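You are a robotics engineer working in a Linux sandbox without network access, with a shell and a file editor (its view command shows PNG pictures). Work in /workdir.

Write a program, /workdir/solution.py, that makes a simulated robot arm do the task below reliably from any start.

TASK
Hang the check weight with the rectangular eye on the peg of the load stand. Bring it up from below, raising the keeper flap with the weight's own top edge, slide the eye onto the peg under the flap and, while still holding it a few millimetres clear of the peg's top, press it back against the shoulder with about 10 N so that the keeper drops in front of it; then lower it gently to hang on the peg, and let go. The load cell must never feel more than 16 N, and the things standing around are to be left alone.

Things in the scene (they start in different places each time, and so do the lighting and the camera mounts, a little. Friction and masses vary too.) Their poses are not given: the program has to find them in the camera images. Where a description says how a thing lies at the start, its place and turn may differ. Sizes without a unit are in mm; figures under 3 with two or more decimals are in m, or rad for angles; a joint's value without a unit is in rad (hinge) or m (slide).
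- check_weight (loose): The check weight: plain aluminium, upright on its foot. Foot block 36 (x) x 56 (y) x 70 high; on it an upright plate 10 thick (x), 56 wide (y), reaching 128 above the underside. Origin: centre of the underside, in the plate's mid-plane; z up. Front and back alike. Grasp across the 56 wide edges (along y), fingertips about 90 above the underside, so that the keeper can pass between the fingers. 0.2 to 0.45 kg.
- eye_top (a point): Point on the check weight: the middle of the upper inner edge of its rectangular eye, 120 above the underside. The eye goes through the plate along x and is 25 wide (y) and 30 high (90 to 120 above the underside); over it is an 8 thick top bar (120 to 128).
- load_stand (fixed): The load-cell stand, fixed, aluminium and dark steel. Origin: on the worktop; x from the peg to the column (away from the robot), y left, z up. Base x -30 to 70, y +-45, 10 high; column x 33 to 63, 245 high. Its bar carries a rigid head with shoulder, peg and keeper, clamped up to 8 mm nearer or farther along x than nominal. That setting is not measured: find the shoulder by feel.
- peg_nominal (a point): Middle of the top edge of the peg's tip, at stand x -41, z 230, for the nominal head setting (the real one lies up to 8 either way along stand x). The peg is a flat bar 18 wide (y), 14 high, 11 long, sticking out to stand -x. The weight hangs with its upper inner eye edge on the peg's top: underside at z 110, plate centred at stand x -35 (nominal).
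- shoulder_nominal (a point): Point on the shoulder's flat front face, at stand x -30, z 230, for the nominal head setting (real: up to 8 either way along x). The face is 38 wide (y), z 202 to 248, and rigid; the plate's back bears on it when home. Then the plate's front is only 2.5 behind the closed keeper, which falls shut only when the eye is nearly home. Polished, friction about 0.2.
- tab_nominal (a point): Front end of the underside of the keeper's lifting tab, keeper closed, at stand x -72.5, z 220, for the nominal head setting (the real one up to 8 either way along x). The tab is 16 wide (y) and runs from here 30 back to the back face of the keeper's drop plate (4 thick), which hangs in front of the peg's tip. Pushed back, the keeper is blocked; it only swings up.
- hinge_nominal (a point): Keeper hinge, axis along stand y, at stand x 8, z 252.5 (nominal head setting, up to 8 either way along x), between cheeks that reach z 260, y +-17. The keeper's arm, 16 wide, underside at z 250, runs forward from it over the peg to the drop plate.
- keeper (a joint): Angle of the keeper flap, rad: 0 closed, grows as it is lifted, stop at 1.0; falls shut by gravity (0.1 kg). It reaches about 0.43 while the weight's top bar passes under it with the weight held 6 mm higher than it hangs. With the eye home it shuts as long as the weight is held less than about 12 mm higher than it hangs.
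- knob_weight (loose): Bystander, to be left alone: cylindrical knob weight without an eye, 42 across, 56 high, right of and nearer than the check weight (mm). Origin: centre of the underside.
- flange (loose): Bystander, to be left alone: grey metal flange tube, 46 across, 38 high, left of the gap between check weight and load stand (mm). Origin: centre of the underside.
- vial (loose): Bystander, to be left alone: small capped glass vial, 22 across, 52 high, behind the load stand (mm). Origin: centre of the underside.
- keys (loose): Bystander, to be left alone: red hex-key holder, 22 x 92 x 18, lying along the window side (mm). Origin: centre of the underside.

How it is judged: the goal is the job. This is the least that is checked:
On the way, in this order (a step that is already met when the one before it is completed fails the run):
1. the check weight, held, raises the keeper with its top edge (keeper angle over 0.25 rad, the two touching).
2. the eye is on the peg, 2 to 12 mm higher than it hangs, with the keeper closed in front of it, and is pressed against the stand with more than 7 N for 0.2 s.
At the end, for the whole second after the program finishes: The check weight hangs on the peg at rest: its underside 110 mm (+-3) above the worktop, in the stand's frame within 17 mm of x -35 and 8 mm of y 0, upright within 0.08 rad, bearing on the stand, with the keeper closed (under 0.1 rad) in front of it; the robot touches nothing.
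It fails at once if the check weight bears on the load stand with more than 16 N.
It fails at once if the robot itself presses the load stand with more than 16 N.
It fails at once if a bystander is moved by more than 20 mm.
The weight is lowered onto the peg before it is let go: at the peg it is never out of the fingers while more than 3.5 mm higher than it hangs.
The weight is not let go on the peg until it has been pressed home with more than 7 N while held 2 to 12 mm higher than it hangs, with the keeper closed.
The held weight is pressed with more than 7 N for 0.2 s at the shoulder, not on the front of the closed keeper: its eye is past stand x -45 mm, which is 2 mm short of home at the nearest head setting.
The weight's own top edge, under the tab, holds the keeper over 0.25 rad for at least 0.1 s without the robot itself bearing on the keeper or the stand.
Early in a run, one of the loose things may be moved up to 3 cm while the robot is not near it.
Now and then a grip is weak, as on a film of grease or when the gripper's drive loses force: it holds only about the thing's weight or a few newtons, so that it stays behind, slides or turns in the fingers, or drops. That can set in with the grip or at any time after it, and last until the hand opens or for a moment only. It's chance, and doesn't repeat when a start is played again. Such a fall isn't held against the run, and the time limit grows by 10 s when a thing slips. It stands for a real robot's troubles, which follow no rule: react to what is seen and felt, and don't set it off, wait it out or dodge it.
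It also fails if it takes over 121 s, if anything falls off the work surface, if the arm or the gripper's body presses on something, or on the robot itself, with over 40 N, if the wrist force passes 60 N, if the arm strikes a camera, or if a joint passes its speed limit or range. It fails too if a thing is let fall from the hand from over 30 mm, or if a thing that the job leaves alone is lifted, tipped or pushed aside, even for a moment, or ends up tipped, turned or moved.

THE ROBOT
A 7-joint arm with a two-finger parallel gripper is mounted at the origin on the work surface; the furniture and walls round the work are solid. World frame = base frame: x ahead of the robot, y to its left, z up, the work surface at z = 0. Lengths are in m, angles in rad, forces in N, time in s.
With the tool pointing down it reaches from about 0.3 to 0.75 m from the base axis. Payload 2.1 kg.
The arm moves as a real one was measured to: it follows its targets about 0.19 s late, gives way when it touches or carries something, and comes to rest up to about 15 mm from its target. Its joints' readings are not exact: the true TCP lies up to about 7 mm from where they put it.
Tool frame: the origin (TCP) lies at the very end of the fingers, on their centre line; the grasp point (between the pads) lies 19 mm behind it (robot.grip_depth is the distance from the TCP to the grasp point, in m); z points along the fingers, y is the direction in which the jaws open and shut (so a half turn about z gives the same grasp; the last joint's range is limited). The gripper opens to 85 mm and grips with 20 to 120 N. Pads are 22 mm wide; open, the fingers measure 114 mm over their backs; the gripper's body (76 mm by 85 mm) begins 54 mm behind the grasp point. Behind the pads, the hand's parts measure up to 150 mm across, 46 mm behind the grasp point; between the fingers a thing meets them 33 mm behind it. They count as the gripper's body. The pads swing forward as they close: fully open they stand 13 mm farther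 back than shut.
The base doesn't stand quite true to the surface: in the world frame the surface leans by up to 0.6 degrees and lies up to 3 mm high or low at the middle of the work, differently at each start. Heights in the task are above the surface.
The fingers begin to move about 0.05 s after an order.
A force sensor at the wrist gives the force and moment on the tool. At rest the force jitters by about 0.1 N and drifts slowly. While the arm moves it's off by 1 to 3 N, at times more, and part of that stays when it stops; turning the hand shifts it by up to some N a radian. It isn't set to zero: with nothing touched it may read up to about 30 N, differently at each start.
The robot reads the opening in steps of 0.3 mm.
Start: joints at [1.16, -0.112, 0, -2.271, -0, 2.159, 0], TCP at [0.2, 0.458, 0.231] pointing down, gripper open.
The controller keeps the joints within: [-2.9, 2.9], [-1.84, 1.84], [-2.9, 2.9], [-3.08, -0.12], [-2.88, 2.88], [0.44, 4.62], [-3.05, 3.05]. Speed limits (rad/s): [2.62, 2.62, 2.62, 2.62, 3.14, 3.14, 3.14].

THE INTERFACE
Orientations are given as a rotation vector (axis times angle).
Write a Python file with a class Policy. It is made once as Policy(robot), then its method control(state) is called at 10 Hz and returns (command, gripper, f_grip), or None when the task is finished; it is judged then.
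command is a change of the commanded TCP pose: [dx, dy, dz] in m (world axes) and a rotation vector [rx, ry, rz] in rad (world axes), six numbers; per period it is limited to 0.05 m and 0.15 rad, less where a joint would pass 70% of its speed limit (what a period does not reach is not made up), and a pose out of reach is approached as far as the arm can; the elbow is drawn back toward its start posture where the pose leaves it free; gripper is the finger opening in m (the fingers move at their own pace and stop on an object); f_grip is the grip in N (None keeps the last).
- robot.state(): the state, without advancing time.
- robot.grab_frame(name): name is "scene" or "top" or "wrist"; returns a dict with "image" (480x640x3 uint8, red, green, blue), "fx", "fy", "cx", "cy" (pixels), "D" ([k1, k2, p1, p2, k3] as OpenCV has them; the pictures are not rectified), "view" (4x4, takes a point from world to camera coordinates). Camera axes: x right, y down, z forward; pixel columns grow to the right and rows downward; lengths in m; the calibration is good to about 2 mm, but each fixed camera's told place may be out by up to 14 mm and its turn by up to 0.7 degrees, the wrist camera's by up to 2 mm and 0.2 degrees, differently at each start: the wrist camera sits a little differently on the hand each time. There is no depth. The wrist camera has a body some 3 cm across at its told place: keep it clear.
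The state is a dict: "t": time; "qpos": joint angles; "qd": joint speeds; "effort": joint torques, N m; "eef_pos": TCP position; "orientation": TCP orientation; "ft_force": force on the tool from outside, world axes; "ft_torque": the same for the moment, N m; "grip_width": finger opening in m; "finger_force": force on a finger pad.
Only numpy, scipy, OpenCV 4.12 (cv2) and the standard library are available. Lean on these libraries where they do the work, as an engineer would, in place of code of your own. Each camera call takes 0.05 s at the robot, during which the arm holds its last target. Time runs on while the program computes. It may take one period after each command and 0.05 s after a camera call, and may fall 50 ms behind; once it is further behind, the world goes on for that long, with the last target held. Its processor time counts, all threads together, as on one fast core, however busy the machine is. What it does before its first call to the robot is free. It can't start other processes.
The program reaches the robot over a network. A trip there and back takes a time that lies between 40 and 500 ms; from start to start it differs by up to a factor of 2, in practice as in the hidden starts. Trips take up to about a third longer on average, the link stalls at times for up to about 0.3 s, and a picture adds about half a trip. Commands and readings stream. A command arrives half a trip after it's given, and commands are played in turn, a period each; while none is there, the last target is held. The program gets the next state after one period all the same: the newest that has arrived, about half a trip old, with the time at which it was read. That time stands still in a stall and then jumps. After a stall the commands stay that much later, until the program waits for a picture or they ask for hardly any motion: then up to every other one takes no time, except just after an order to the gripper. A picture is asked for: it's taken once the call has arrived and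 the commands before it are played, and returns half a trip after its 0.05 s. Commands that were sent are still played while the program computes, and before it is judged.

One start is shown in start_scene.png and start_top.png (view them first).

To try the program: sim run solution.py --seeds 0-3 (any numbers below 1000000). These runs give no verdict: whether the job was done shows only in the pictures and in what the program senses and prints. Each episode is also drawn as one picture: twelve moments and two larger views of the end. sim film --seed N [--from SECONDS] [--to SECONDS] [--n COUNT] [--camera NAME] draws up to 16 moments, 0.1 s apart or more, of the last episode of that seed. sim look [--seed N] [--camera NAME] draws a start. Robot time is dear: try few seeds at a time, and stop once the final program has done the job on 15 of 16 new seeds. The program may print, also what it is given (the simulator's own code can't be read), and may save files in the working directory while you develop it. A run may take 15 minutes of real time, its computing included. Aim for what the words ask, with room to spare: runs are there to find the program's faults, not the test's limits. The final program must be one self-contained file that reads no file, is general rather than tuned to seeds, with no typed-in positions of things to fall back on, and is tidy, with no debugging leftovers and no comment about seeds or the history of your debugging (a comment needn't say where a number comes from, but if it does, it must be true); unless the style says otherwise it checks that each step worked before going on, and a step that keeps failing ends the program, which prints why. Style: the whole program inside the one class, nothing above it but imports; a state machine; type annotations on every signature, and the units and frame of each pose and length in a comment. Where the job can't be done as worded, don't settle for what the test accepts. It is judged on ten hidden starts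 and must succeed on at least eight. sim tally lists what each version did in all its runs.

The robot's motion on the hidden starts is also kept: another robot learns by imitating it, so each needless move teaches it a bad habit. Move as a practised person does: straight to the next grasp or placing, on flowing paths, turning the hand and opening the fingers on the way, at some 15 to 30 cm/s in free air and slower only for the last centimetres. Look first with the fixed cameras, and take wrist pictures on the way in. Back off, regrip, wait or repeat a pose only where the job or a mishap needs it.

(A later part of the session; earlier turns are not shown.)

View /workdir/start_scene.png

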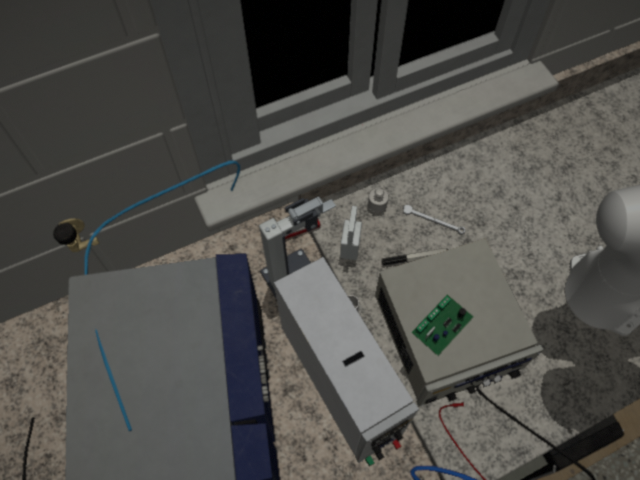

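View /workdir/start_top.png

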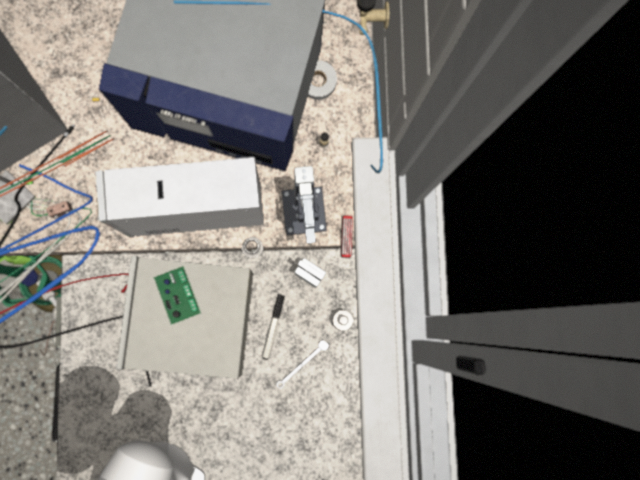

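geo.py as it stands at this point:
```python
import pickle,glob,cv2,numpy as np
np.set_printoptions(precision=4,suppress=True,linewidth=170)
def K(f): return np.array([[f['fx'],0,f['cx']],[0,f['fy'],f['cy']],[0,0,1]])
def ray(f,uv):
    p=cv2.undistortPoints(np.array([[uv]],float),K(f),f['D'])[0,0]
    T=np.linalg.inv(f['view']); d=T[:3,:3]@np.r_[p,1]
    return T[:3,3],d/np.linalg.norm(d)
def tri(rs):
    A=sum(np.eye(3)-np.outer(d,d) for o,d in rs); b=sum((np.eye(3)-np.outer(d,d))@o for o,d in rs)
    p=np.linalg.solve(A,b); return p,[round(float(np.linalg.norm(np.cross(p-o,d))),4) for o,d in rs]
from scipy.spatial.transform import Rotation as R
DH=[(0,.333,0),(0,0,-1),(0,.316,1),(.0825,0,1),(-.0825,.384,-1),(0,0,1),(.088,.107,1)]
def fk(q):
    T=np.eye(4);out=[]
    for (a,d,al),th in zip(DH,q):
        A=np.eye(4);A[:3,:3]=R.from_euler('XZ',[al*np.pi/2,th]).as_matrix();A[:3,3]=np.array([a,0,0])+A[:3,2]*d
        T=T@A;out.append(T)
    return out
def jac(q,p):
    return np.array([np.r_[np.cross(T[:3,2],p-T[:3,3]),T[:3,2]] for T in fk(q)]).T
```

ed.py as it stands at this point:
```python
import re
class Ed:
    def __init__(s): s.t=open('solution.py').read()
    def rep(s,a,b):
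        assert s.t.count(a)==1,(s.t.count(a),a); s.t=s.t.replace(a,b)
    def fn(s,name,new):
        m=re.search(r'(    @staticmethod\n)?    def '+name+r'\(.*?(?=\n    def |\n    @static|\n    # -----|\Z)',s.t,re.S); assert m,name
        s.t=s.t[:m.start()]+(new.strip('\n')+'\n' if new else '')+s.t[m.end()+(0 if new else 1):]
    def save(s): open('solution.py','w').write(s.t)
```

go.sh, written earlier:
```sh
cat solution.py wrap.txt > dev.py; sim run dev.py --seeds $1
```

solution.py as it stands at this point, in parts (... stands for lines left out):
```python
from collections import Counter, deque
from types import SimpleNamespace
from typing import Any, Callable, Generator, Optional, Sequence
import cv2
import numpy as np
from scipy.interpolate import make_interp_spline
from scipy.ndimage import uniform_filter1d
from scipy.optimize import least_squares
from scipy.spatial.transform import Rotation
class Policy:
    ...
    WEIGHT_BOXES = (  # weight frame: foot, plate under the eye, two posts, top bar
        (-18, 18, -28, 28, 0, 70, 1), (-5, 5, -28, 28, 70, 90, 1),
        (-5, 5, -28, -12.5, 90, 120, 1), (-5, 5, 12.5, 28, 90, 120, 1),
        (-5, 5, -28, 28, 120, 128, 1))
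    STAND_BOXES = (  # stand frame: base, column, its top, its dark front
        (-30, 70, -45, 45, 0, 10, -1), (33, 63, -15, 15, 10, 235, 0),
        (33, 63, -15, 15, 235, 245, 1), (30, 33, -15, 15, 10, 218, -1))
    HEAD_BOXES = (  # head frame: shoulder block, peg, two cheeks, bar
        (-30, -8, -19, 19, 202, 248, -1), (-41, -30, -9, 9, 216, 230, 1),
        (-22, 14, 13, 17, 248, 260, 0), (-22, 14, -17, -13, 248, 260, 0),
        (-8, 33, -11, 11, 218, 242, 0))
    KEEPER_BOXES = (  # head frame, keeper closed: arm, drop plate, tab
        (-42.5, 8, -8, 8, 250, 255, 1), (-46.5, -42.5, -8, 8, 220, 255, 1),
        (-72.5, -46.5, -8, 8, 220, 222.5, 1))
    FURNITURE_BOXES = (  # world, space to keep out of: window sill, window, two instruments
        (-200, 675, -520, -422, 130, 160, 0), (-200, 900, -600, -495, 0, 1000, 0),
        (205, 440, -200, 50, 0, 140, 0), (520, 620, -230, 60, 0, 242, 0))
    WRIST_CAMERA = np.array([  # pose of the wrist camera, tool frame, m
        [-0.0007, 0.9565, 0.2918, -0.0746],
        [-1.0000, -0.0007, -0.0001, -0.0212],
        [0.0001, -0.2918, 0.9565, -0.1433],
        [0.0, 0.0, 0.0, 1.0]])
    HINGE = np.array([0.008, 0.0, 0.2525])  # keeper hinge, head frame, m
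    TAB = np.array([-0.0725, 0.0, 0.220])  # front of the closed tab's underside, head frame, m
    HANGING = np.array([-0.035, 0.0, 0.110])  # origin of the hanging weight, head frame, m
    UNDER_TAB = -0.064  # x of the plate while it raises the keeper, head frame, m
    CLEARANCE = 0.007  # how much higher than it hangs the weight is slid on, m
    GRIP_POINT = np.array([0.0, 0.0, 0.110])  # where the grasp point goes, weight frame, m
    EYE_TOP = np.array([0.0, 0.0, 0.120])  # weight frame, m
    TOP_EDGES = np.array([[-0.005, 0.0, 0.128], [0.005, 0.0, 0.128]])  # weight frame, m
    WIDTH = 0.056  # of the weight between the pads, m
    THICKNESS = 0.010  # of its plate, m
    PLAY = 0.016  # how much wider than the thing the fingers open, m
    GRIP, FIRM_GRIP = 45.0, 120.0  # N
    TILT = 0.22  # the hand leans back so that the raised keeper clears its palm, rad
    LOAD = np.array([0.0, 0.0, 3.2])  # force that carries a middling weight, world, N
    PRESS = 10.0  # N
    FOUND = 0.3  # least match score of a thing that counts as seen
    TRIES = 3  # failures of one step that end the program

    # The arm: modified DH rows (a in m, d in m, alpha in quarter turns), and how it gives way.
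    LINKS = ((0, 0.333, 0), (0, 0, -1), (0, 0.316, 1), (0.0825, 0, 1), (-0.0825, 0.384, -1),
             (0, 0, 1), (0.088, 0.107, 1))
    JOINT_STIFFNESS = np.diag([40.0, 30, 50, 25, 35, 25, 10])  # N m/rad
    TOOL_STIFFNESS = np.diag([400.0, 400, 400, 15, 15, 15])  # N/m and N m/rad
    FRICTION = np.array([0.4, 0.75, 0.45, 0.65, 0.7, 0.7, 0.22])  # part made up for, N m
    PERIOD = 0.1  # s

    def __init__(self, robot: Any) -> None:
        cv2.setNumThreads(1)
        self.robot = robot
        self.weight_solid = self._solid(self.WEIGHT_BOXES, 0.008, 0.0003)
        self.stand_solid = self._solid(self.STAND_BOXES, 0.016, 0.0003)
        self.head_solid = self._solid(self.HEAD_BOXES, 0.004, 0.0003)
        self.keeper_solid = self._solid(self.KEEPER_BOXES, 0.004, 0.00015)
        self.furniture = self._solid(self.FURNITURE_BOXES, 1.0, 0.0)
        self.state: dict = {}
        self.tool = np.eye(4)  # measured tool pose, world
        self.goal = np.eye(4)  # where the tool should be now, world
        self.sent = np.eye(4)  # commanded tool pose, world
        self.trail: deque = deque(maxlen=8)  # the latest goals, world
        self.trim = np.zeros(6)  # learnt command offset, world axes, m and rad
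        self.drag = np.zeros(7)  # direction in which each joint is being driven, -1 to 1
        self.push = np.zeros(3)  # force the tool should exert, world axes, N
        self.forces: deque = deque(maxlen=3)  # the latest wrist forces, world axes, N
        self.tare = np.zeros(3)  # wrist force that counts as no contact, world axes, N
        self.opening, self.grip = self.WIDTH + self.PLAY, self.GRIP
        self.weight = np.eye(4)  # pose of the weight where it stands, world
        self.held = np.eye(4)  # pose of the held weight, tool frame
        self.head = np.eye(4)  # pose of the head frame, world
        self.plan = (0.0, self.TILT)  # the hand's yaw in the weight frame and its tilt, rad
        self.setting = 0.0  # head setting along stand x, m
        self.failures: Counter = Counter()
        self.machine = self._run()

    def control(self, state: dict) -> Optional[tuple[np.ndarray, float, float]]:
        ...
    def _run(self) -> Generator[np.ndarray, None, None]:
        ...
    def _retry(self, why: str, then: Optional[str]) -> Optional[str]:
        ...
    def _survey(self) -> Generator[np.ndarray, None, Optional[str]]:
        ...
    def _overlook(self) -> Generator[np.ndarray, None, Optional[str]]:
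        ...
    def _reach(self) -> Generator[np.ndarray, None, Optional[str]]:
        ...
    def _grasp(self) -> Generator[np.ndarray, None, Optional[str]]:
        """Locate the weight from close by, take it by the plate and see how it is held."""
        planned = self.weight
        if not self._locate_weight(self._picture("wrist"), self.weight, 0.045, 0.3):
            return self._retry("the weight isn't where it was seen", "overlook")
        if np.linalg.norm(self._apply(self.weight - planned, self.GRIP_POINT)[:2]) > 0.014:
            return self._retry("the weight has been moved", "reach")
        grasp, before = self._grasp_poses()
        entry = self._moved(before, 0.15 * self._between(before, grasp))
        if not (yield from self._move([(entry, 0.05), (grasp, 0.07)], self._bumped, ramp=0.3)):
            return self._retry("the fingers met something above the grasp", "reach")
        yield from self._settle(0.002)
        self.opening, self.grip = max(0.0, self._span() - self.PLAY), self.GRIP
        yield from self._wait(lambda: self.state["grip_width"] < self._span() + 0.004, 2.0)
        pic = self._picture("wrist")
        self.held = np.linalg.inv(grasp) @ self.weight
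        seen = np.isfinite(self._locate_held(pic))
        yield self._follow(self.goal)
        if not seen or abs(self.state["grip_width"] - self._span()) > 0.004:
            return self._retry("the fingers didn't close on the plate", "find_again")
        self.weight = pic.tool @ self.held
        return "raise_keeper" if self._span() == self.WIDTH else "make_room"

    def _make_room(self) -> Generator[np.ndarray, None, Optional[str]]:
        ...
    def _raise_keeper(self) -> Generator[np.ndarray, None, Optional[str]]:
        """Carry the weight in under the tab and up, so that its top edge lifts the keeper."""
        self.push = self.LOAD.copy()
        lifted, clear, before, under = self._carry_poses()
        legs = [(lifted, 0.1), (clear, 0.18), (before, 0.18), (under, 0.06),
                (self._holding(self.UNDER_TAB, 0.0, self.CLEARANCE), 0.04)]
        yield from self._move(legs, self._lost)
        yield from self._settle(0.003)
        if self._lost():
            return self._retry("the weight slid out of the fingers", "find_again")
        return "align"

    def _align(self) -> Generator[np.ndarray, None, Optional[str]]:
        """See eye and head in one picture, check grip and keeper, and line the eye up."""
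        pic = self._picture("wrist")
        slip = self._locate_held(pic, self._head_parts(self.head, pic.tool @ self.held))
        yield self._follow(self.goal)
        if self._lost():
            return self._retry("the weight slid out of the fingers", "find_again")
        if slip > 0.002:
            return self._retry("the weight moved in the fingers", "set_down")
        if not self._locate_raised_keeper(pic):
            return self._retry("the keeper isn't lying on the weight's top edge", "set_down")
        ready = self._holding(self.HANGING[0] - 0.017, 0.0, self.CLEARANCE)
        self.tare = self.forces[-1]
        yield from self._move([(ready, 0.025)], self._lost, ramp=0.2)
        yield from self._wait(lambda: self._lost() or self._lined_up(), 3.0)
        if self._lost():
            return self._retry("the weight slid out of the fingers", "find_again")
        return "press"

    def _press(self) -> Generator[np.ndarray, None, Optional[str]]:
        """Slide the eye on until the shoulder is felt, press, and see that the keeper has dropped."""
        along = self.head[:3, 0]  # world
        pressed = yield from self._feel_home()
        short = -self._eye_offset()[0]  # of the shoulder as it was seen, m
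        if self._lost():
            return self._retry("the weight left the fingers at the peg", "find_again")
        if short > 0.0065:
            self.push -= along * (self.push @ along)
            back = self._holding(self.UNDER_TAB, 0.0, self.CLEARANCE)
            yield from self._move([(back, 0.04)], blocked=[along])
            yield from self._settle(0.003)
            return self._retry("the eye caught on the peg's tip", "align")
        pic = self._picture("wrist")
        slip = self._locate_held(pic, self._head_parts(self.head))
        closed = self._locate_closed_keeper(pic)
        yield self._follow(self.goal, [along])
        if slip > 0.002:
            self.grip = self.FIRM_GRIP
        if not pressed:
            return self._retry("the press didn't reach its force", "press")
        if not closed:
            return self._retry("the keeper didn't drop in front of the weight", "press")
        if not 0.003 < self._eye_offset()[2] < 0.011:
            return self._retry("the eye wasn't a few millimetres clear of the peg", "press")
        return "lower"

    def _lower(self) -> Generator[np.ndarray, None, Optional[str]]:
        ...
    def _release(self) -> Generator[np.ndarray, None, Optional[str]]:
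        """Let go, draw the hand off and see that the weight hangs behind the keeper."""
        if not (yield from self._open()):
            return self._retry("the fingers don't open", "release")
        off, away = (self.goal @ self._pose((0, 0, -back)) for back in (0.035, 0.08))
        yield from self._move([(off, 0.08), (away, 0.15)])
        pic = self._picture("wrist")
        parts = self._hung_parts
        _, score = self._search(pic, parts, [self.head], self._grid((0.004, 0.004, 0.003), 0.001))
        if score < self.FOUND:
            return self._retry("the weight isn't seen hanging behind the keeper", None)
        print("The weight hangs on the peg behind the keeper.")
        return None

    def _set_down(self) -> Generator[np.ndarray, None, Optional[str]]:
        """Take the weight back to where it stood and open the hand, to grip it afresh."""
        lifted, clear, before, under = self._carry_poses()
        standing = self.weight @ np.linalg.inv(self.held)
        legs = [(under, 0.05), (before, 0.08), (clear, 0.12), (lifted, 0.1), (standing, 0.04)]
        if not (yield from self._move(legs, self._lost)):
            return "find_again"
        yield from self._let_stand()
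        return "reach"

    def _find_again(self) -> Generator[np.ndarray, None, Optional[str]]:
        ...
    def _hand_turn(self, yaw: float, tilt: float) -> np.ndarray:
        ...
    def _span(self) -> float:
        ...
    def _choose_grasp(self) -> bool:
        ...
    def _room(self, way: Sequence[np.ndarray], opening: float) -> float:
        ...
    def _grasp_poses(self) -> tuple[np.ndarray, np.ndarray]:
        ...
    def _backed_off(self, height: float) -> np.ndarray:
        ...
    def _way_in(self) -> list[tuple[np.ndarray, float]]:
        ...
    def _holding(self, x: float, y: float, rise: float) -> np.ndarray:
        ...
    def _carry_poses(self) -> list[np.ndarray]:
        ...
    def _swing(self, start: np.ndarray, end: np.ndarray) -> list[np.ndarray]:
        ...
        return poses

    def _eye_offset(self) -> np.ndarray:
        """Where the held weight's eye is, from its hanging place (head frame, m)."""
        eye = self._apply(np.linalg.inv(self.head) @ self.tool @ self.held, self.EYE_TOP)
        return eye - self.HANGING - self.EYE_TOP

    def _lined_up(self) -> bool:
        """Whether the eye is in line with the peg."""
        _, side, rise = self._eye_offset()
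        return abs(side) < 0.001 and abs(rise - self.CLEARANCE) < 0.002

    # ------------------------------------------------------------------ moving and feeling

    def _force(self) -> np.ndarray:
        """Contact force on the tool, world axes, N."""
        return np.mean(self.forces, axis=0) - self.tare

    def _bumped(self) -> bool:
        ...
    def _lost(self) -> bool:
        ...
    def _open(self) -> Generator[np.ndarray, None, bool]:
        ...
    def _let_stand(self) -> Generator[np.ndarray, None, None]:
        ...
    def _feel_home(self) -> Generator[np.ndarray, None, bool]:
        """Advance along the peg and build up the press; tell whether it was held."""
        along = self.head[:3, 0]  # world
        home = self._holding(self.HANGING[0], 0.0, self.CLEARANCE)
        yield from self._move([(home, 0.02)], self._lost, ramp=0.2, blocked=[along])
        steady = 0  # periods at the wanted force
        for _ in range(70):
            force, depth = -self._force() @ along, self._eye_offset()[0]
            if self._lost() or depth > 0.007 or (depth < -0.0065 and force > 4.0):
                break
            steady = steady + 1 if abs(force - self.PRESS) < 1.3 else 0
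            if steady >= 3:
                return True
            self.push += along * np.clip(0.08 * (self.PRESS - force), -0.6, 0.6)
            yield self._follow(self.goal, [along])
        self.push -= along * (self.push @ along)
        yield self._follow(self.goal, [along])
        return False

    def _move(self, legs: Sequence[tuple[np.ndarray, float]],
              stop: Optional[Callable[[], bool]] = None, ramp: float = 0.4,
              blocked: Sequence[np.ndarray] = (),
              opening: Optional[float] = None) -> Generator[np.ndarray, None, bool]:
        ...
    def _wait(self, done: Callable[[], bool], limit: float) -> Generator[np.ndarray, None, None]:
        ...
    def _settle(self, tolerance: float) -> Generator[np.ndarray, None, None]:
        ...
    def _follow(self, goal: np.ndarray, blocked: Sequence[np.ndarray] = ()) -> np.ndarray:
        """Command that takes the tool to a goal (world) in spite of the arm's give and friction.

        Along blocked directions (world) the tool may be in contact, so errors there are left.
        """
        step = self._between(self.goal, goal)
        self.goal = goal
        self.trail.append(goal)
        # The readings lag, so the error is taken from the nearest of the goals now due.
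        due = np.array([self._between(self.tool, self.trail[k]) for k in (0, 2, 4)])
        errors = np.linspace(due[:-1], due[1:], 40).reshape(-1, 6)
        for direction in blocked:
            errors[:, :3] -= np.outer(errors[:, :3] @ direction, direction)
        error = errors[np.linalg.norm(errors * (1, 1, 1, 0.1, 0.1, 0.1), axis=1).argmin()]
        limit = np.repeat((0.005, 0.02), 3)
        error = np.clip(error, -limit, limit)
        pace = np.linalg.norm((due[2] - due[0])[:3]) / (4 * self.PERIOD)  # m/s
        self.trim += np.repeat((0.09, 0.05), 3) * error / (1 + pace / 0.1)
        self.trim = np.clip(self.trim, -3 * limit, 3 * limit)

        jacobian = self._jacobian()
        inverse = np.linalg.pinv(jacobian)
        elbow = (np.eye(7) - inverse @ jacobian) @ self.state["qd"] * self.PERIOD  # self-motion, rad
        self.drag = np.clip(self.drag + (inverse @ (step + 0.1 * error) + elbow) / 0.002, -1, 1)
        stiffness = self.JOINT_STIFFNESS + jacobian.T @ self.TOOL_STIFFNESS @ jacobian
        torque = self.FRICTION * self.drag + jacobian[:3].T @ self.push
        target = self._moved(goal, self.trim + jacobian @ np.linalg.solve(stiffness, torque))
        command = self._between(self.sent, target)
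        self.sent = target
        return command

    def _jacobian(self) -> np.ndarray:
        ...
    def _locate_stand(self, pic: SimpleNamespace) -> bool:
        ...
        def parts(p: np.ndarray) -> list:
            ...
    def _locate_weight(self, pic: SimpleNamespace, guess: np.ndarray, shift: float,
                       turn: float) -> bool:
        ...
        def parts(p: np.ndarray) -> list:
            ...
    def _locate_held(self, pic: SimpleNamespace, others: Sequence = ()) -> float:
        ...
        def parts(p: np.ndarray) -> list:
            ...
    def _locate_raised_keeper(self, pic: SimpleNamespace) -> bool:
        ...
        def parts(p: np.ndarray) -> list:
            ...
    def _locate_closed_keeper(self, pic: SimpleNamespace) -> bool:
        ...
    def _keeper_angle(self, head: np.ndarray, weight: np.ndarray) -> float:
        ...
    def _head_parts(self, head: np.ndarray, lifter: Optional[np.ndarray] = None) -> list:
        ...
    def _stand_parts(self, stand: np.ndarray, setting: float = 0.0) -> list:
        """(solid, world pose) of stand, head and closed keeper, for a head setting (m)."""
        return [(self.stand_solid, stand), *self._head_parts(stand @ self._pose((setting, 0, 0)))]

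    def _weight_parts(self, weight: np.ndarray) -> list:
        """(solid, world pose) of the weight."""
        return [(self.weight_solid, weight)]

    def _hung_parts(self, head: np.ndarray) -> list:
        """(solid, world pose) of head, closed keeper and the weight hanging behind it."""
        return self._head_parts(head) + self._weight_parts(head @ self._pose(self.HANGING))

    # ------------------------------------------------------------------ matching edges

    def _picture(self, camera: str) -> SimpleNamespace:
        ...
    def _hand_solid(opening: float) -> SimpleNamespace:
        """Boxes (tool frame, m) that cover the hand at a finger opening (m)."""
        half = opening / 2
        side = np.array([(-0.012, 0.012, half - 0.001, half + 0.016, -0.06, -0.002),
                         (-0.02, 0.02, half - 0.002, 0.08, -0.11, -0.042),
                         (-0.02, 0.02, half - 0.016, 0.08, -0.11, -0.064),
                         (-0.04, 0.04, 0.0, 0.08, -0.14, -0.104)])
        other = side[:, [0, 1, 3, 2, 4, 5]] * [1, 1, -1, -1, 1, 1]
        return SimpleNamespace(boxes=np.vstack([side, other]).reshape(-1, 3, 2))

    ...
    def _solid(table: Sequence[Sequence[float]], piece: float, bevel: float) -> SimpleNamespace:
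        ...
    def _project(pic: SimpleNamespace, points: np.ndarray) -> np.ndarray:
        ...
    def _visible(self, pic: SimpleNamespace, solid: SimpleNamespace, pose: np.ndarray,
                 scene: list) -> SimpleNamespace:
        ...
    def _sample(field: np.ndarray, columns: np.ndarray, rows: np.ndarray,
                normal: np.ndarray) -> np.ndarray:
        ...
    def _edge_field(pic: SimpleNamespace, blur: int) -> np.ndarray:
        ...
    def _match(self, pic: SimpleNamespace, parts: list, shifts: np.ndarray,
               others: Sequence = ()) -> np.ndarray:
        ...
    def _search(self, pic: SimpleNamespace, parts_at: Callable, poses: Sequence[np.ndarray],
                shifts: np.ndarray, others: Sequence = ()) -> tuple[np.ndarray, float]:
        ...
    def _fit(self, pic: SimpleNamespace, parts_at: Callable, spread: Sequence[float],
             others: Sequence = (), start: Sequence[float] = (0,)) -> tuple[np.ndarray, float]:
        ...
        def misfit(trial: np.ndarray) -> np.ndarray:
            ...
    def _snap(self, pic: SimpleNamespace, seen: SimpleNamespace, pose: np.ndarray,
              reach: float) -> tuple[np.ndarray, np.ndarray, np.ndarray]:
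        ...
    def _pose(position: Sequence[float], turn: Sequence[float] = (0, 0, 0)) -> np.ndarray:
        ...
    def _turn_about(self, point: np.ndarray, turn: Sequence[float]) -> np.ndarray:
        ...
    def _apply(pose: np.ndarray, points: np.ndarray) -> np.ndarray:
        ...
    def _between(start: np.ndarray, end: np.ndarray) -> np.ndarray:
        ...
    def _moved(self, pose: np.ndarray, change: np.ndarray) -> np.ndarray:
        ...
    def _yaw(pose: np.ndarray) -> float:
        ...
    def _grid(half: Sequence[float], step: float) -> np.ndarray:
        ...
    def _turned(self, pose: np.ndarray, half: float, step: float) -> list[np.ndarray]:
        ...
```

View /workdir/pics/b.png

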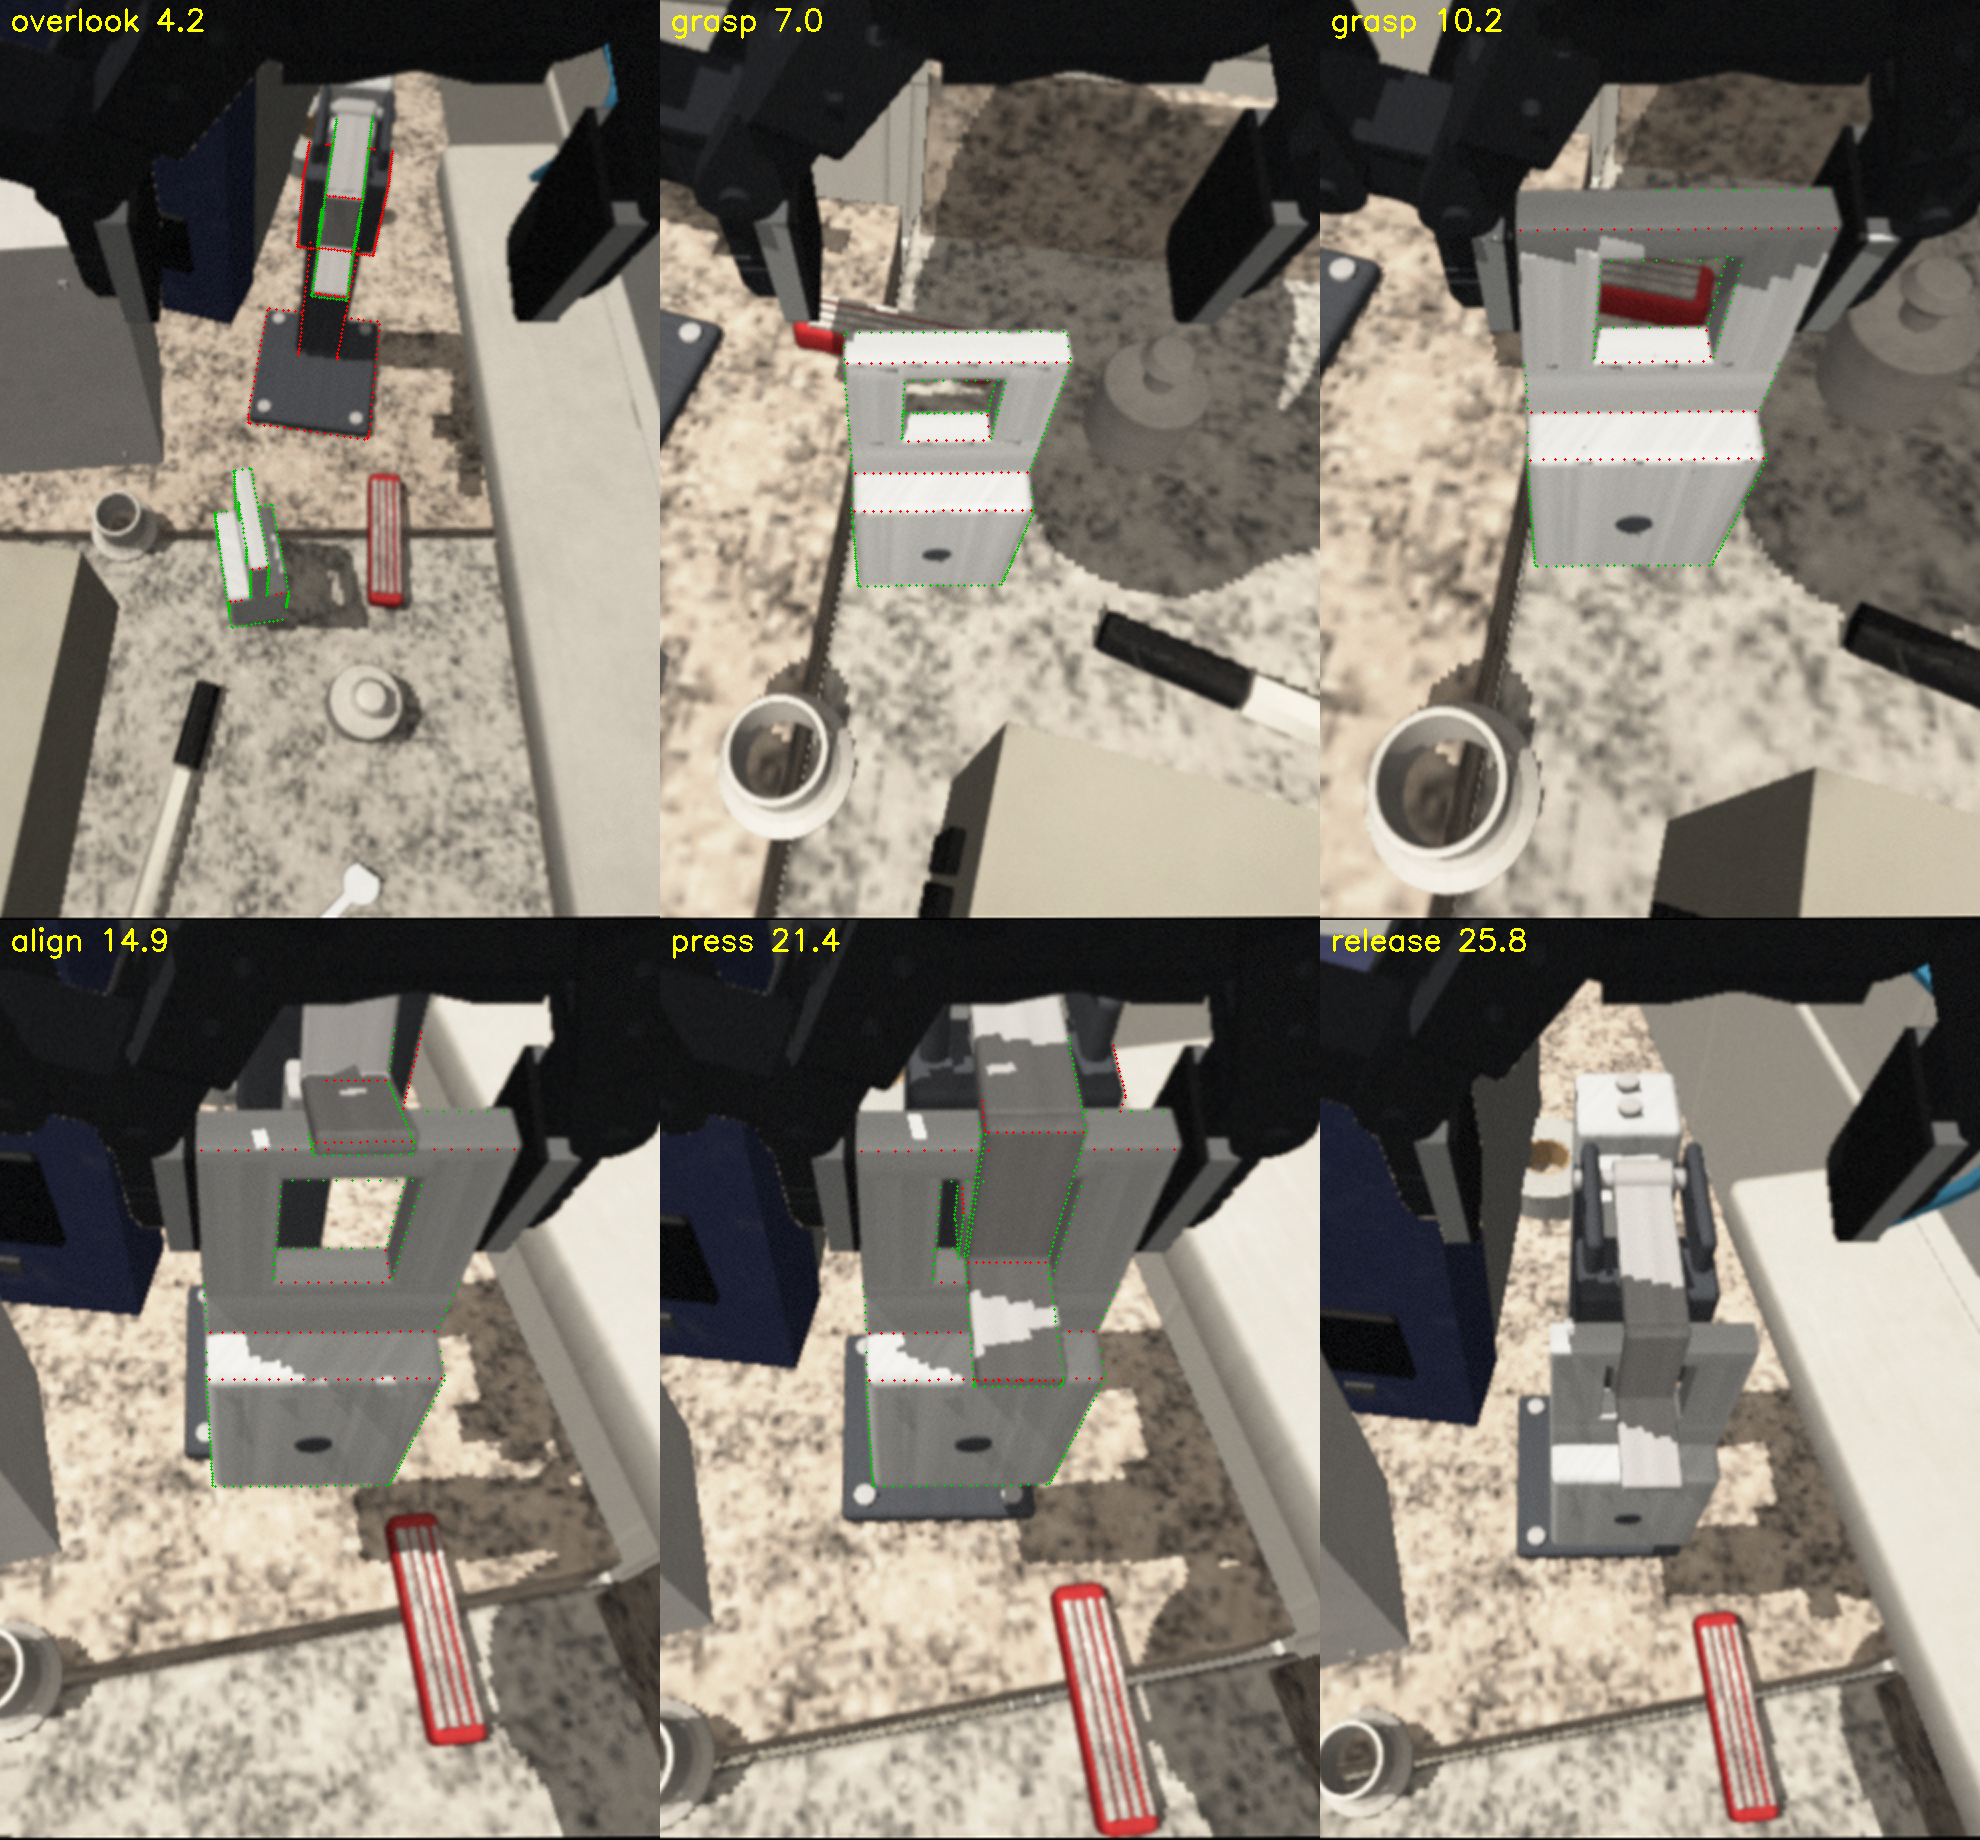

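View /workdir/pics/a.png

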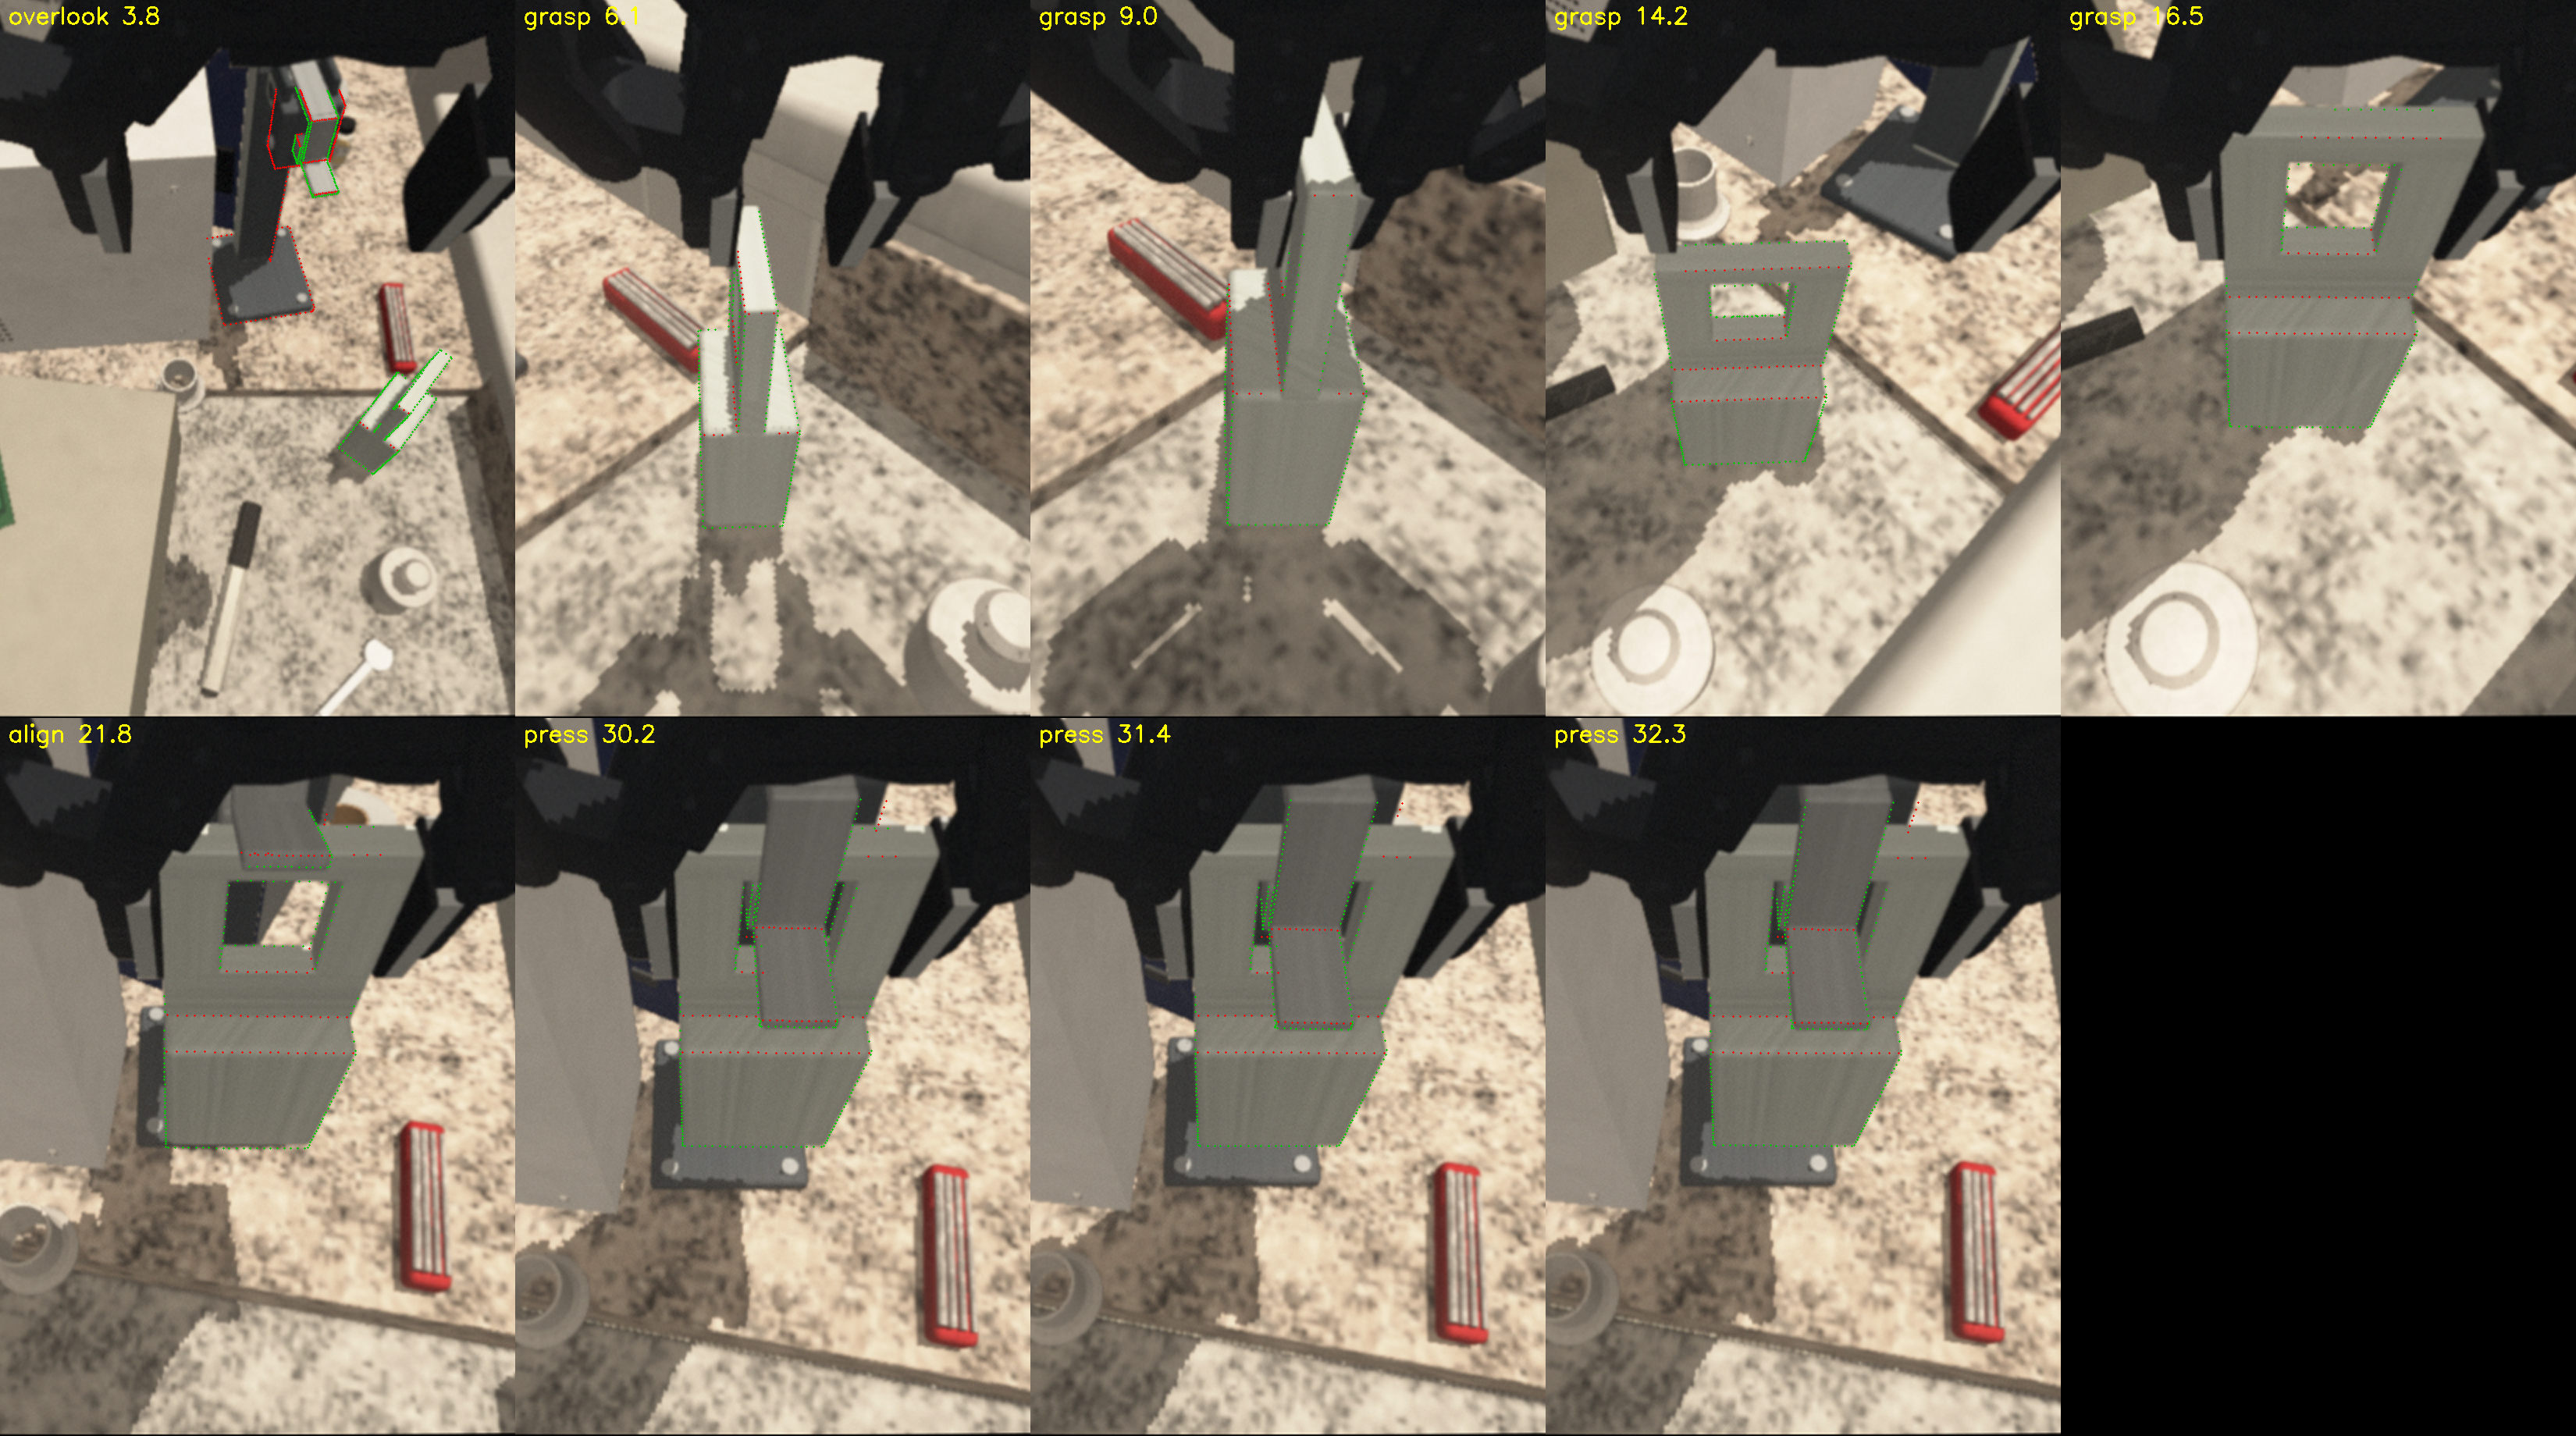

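```bash
cd /workdir; cat > fr.py <<'E'
from geo import *
import sys
from solution import Policy
Kq=np.diag([40,30,50,25,35,25,10.]);Kx=np.diag([400]*3+[15.]*3);Dq=np.diag([4,6,5,5,3,2,1.]);Dx=np.diag([37]*3+[2.]*3)
for n in sys.argv[1:]:
  L,F=pickle.load(open(f'data/r{n}.pkl','rb'));ks=[f['k'] for f in F];best=[]
  for lag in np.arange(2.5,6.6,.25):
    X=[];V=[];S=[]
    for k in range(8,len(L)):
      if any(0<=k-j<6 for j in ks): continue
      l=L[k];st=l['st']; i=int(np.floor(k-lag));w=k-lag-i
      e=(1-w)*Policy._between(l['tool'],L[i]['sent'])+w*Policy._between(l['tool'],L[i+1]['sent'])
      J=jac(st['qpos'],st['eef_pos']);Km=Kq+J.T@Kx@J;nn=np.linalg.svd(J)[2][-1]
      t=Km@np.linalg.pinv(J)@e-(Dq+J.T@Dx@J)@st['qd']
      t+=Km@nn*(st['effort'][0]-t[0])/(Km@nn)[0]
      t+=J[2]*(st['ft_force']-L[0]['st']['ft_force'])[2]
      if l['ph'] in('press','lower') and abs(l['F'][0])>1: continue
      X.append(t);V.append(st['qd']);S.append(np.linalg.norm((J@st['qd'])[:3]))
    X=np.array(X);V=np.array(V);S=np.array(S)
    best.append((sum(np.abs(X[m,j]-np.median(X[m,j])).sum() for j in range(7) for m in(V[:,j]>.005,V[:,j]<-.005) if m.any()),lag,X,V,S))
  _,lag,X,V,S=min(best,key=lambda b:b[0])
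  a=np.array([[np.median(X[m&(S<.07),j]) if (m&(S<.07)).sum()>2 else np.nan for j in range(7) for m in[s*V[:,j]>.005]] for s in(1,-1)])
  print(n,lag,'f',((a[0]-a[1])/2).round(2),'b',a.mean(0).round(2))
E
python3 fr.py 5506 5993
```

```text
5506 5.5 f [ nan 0.76 0.31 0.3  0.94 0.88 0.38] b [  nan -1.75 -0.16  2.03  0.2   0.75 -0.04]
5993 4.0 f [0.61 1.81 1.14 1.22 0.32 1.41 0.24] b [-0.25 -5.    2.16  1.52 -1.67 -0.17  0.42]
```

```bash
cd /workdir; python3 - <<'E'
from ed import *
e=Ed()
e.rep("[0.4, 0.75, 0.45, 0.65, 0.7, 0.7, 0.22]","[0.4, 1.0, 0.5, 0.65, 0.6, 0.85, 0.22]")
e.rep('''        limit = np.repeat((0.005, 0.02), 3)
''','''        limit = np.repeat((0.012, 0.03), 3)
''')
e.rep('''        self.trim += np.repeat((0.09, 0.05), 3) * error / (1 + pace / 0.1)
        self.trim = np.clip(self.trim, -3 * limit, 3 * limit)
''','''        gain = np.repeat((0.35, 0.15), 3) / (1 + pace / 0.04)
        self.pending.append(gain * (error - 0.85 * sum(self.pending)))
        self.trim = np.clip(self.trim + self.pending[-1], -3 * limit, 3 * limit)
''')
e.rep('''        self.drag = np.zeros(7)''','''        self.pending: deque = deque(maxlen=6)  # its latest changes, not yet in the readings
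        self.drag = np.zeros(7)''')
e.rep('''                         (-0.02, 0.02, half - 0.016, 0.08, -0.11, -0.064),
''','''                         (-0.02, 0.02, half - 0.009, 0.08, -0.11, -0.062),
                         (-0.02, 0.02, half - 0.016, 0.08, -0.11, -0.078),
''')
e.rep('''        ready = self._holding(self.HANGING[0] - 0.017, 0.0, self.CLEARANCE)
        self.tare = self.forces[-1]
        yield from self._move([(ready, 0.025)], self._lost, ramp=0.2)
        yield from self._wait(lambda: self._lost() or self._lined_up(), 3.0)
        if self._lost():
            return self._retry("the weight slid out of the fingers", "find_again")
        return "press"
''','''        self.tare = self.forces[-1]
        legs = [(self._holding(self.HANGING[0] - short, 0.0, self.CLEARANCE), speed)
                for short, speed in ((0.02, 0.025), (0.0145, 0.006))]
        yield from self._move(legs, self._lined_up, ramp=0.2)
        yield from self._wait(self._lined_up, 4.0)
        if self._lost():
            return self._retry("the weight slid out of the fingers", "find_again")
        if not self._lined_up():
            return self._retry("the eye doesn't come into line with the peg", "align")
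        return "press"
''')
e.fn('_lined_up','''
    def _lined_up(self) -> bool:
        """Whether the eye is close before the peg and in line with it."""
        depth, side, rise = self._eye_offset()
        return depth > -0.022 and abs(side) < 0.0013 and abs(rise - self.CLEARANCE) < 0.002
''')
e.rep('''        steady = 0  # periods at the wanted force
''','''        steady = 0  # periods at the wanted force
        added: deque = deque(maxlen=8)  # push that is not yet in the readings, N
''')
e.rep('''            self.push += along * np.clip(0.08 * (self.PRESS - force), -0.6, 0.6)
''','''            added.append(np.clip(0.5 * (self.PRESS + 0.3 - force - sum(added)), -0.8, 0.8))
            self.push += along * added[-1]
''')
e.rep("[(home, 0.02)]","[(home, 0.016)]")
e.rep("yield from self._settle(0.002)","yield from self._settle(0.003)")
e.rep('''        yield from self._move(legs, self._lost)
        yield from self._settle(0.003)
''','''        yield from self._move(legs, self._lost)
        yield from self._settle(0.012)
''')
e.rep('''        parts = self._hung_parts
        _, score = self._search(pic, parts, [self.head], self._grid((0.004, 0.004, 0.003), 0.001))
''','''        hanging, head = self.head @ self._pose(self.HANGING), self._head_parts(self.head)
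        rough, _ = self._search(pic, self._weight_parts, [hanging],
                                self._grid((0.005, 0.007, 0), 0.001), head)
        _, score = self._fit(pic, lambda p: self._weight_parts(rough @ self._pose(p[:3], p[3:])),
                             (0.002, 0.002, 0.002, 0.015, 0.015, 0.03), head)
''')
e.fn('_hung_parts','')
e.save()
E
sh go.sh 1,3,4,5,6
```

```text
seed 1: ran (58.43 s, 0.42 s of it while the program computed)
  peaks (forces smoothed over 0.04 s; joint_speed as a share of its limit): {'wrist_N': 10.88, 'joint_speed': 0.69}
  printed:
    Going to 'reach': the weight stood too close to something for its grasp.
    Going to 'set_down': the weight moved in the fingers.
    Going to 'set_down': the weight moved in the fingers.
    Going to 'press': the eye wasn't a few millimetres clear of the peg.
    The weight hangs on the peg behind the keeper.
    5993 head [ 581.5 -286.9    0.9] 0.19 set 4.8 W [ 405.3 -325.5    1.5] 0.88 plan 0.00 0.22 lean [ 3.4 14. ]
    survey@0.7 | overlook@3.8[0.53, 0.54] | reach@6.1 | grasp@9.3[0.58, 0.45, 'slip3.7'] | make_room@11.4 | reach@13.7 | grasp@17.4[0.49, 0.41, 'slip1.7'] | raise_keeper@20.4 eye[-30.2  -3.2  -1.5] F[-3.5 -6.6 -6.8] | align@21.0[0.49, 'slip4.6'] eye[-29.2  -0.2   1.3] F[-3.6 -6.8 -7.1] | set_down@24.9 | reach@25.7 | grasp@29.3[0.51, 0.4, 'slip1.6'] | raise_keeper@32.3 eye[-28.9  -3.3  -1.4] F[-4.  -6.9 -7.1] | align@32.9[0.49, 'slip3.2'] eye[-25.7  -1.1   5.4] F[-4.  -6.8 -7. ] | set_down@36.9 | reach@37.7 | grasp@41.5[0.53, 0.46, 'slip3.8'] | raise_keeper@44.4 eye[-28.2  -3.9  -4.2] F[-4.  -6.8 -7. ] | align@45.7[0.43, 'slip1.7', 0.22] eye[-21.3  -0.5   5.9] F[-0.1 -0.2  0.3] | press@50.0[0.51, 'slip2.4', 0.32] eye[-0.   0.1  0.1] F[-9.1  0.2  3. ] | press@52.3[0.47, 'slip2.9', 0.43] eye[-0.2  1.3  7.2] F[-9.3  0.5 -0.7] | lower@54.9 eye[-2.   0.6 -0.9] F[0.2 0.  1.8] | release@56.5[0.49]
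seed 3: ran (27.77 s, 0.37 s of it while the program computed)
  peaks (forces smoothed over 0.04 s; joint_speed as a share of its limit): {'wrist_N': 12.55, 'joint_speed': 0.31}
  printed:
    Going to 'press': the eye wasn't a few millimetres clear of the peg.
    The weight hangs on the peg behind the keeper.
    5121 head [ 596.7 -361.3    2.7] 0.05 set 5.3 W [ 431.4 -291.3    0.9] -0.34 plan 0.00 0.22 lean [-4.9 16.9]
    survey@0.7 | overlook@4.2[0.59, 0.36] | reach@6.4 | grasp@9.4[0.51, 0.45, 'slip1.9'] | raise_keeper@12.4 eye[-27.9  -2.7  -4. ] F[ 3.3 -1.3 -3.4] | align@14.4[0.35, 'slip0.2', 0.28] eye[-16.7   1.2   7.1] F[0.3 0.1 0. ] | press@20.0[0.43, 'slip0.2', 0.4] eye[ 0.  -0.  -1.3] F[-9.2 -0.9 -0.8] | press@21.4[0.39, 'slip1.5', 0.4] eye[-0.4  0.4  7.7] F[-10.6  -0.1  -1.1] | lower@24.2 eye[-2.   1.2 -1.1] F[0.5 0.2 2.2] | release@25.8[0.39]
seed 4: ran (6.13 s, 0.37 s of it while the program computed)
  peaks (forces smoothed over 0.04 s; joint_speed as a share of its limit): {'wrist_N': 0.97, 'joint_speed': 0.19}
  printed:
    Stopping: there is no room for the hand at the weight.
    3799 head [ 608.8 -314.9    4.5] -0.15 set 6.7 W [ 432.6 -396.9    0. ] 0.87 plan -1.57 0.64 lean [ 4.3 23.8]
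    survey@0.7 | overlook@4.0[0.59, 0.61] | reach@4.0
seed 5: ran (27.14 s, 0.38 s of it while the program computed)
  peaks (forces smoothed over 0.04 s; joint_speed as a share of its limit): {'wrist_N': 11.51, 'joint_speed': 0.31}
  printed:
    Going to 'reach': the weight has been moved.
    The weight hangs on the peg behind the keeper.
    2822 head [ 588.9 -294.2   -0.1] -0.07 set -5.1 W [ 314.8 -341.1   -0.6] -0.75 plan 0.00 0.22 lean [-3.2  9.2]
    survey@0.7 | overlook@3.9[0.58, 0.58] | reach@6.1 | grasp@6.1[0.65] | reach@7.1 | grasp@10.3[0.68, 0.7, 'slip1.7'] | raise_keeper@13.6 eye[-29.6  -2.3  -3.4] F[ 3.1 -8.9 -5.4] | align@15.4[0.52, 'slip1.4', 0.47] eye[-19.7   1.2   6.4] F[ 0.   0.2 -0.1] | press@21.1[0.5, 'slip0.7', 0.54] eye[-0.  -0.4  6.8] F[-9.5 -0.3 -1.2] | lower@23.7 eye[-0.6  0.8 -0.9] F[-1.6 -0.4  2.5] | release@25.3[0.63]
seed 6: ran (36.12 s, 0.36 s of it while the program computed)
  peaks (forces smoothed over 0.04 s; joint_speed as a share of its limit): {'wrist_N': 4.16, 'joint_speed': 0.2}
  printed:
    Going to 'set_down': the weight moved in the fingers.
    Going to 'set_down': the weight moved in the fingers.
    Stopping: the weight moved in the fingers.
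    2311 head [ 586.3 -324.4    3.9] -0.03 set 7.1 W [ 454.3 -320.8    6.6] 0.12 plan 0.00 0.22 lean [-2.1 18.1]
    survey@0.6 | overlook@3.9[0.66, 0.58] | reach@6.2 | grasp@9.1[0.68, 0.63, 'slip1.9'] | raise_keeper@11.7 eye[-29.1  -2.3  -3.2] F[-2.3  6.8 -1.3] | align@12.2[0.56, 'slip2.6'] eye[-27.5  -0.7   4.8] F[-2.4  6.8 -1.2] | set_down@15.9 | reach@16.7 | grasp@20.1[0.67, 0.6, 'slip2.0'] | raise_keeper@22.9 eye[-29.   -3.   -1.4] F[-2.5  7.3 -1.5] | align@23.5[0.58, 'slip2.8'] eye[-26.4  -1.1   4.3] F[-2.5  7.  -1.2] | set_down@27.1 | reach@27.9 | grasp@31.4[0.7, 0.59, 'slip1.0'] | raise_keeper@34.1 eye[-28.6  -2.5  -3.1] F[-2.4  6.8 -1.1] | align@34.6[0.55, 'slip3.2'] eye[-26.4  -0.5   4.3] F[-2.5  7.  -1.1]
seed 1 drawn, picture: /workdir/pics/film_19_1.png
seed 3 drawn, picture: /workdir/pics/film_19_3.png
seed 4 drawn, picture: /workdir/pics/film_19_4.png
seed 5 drawn, picture: /workdir/pics/film_19_5.png
seed 6 drawn, picture: /workdir/pics/film_19_6.png
5 run
```

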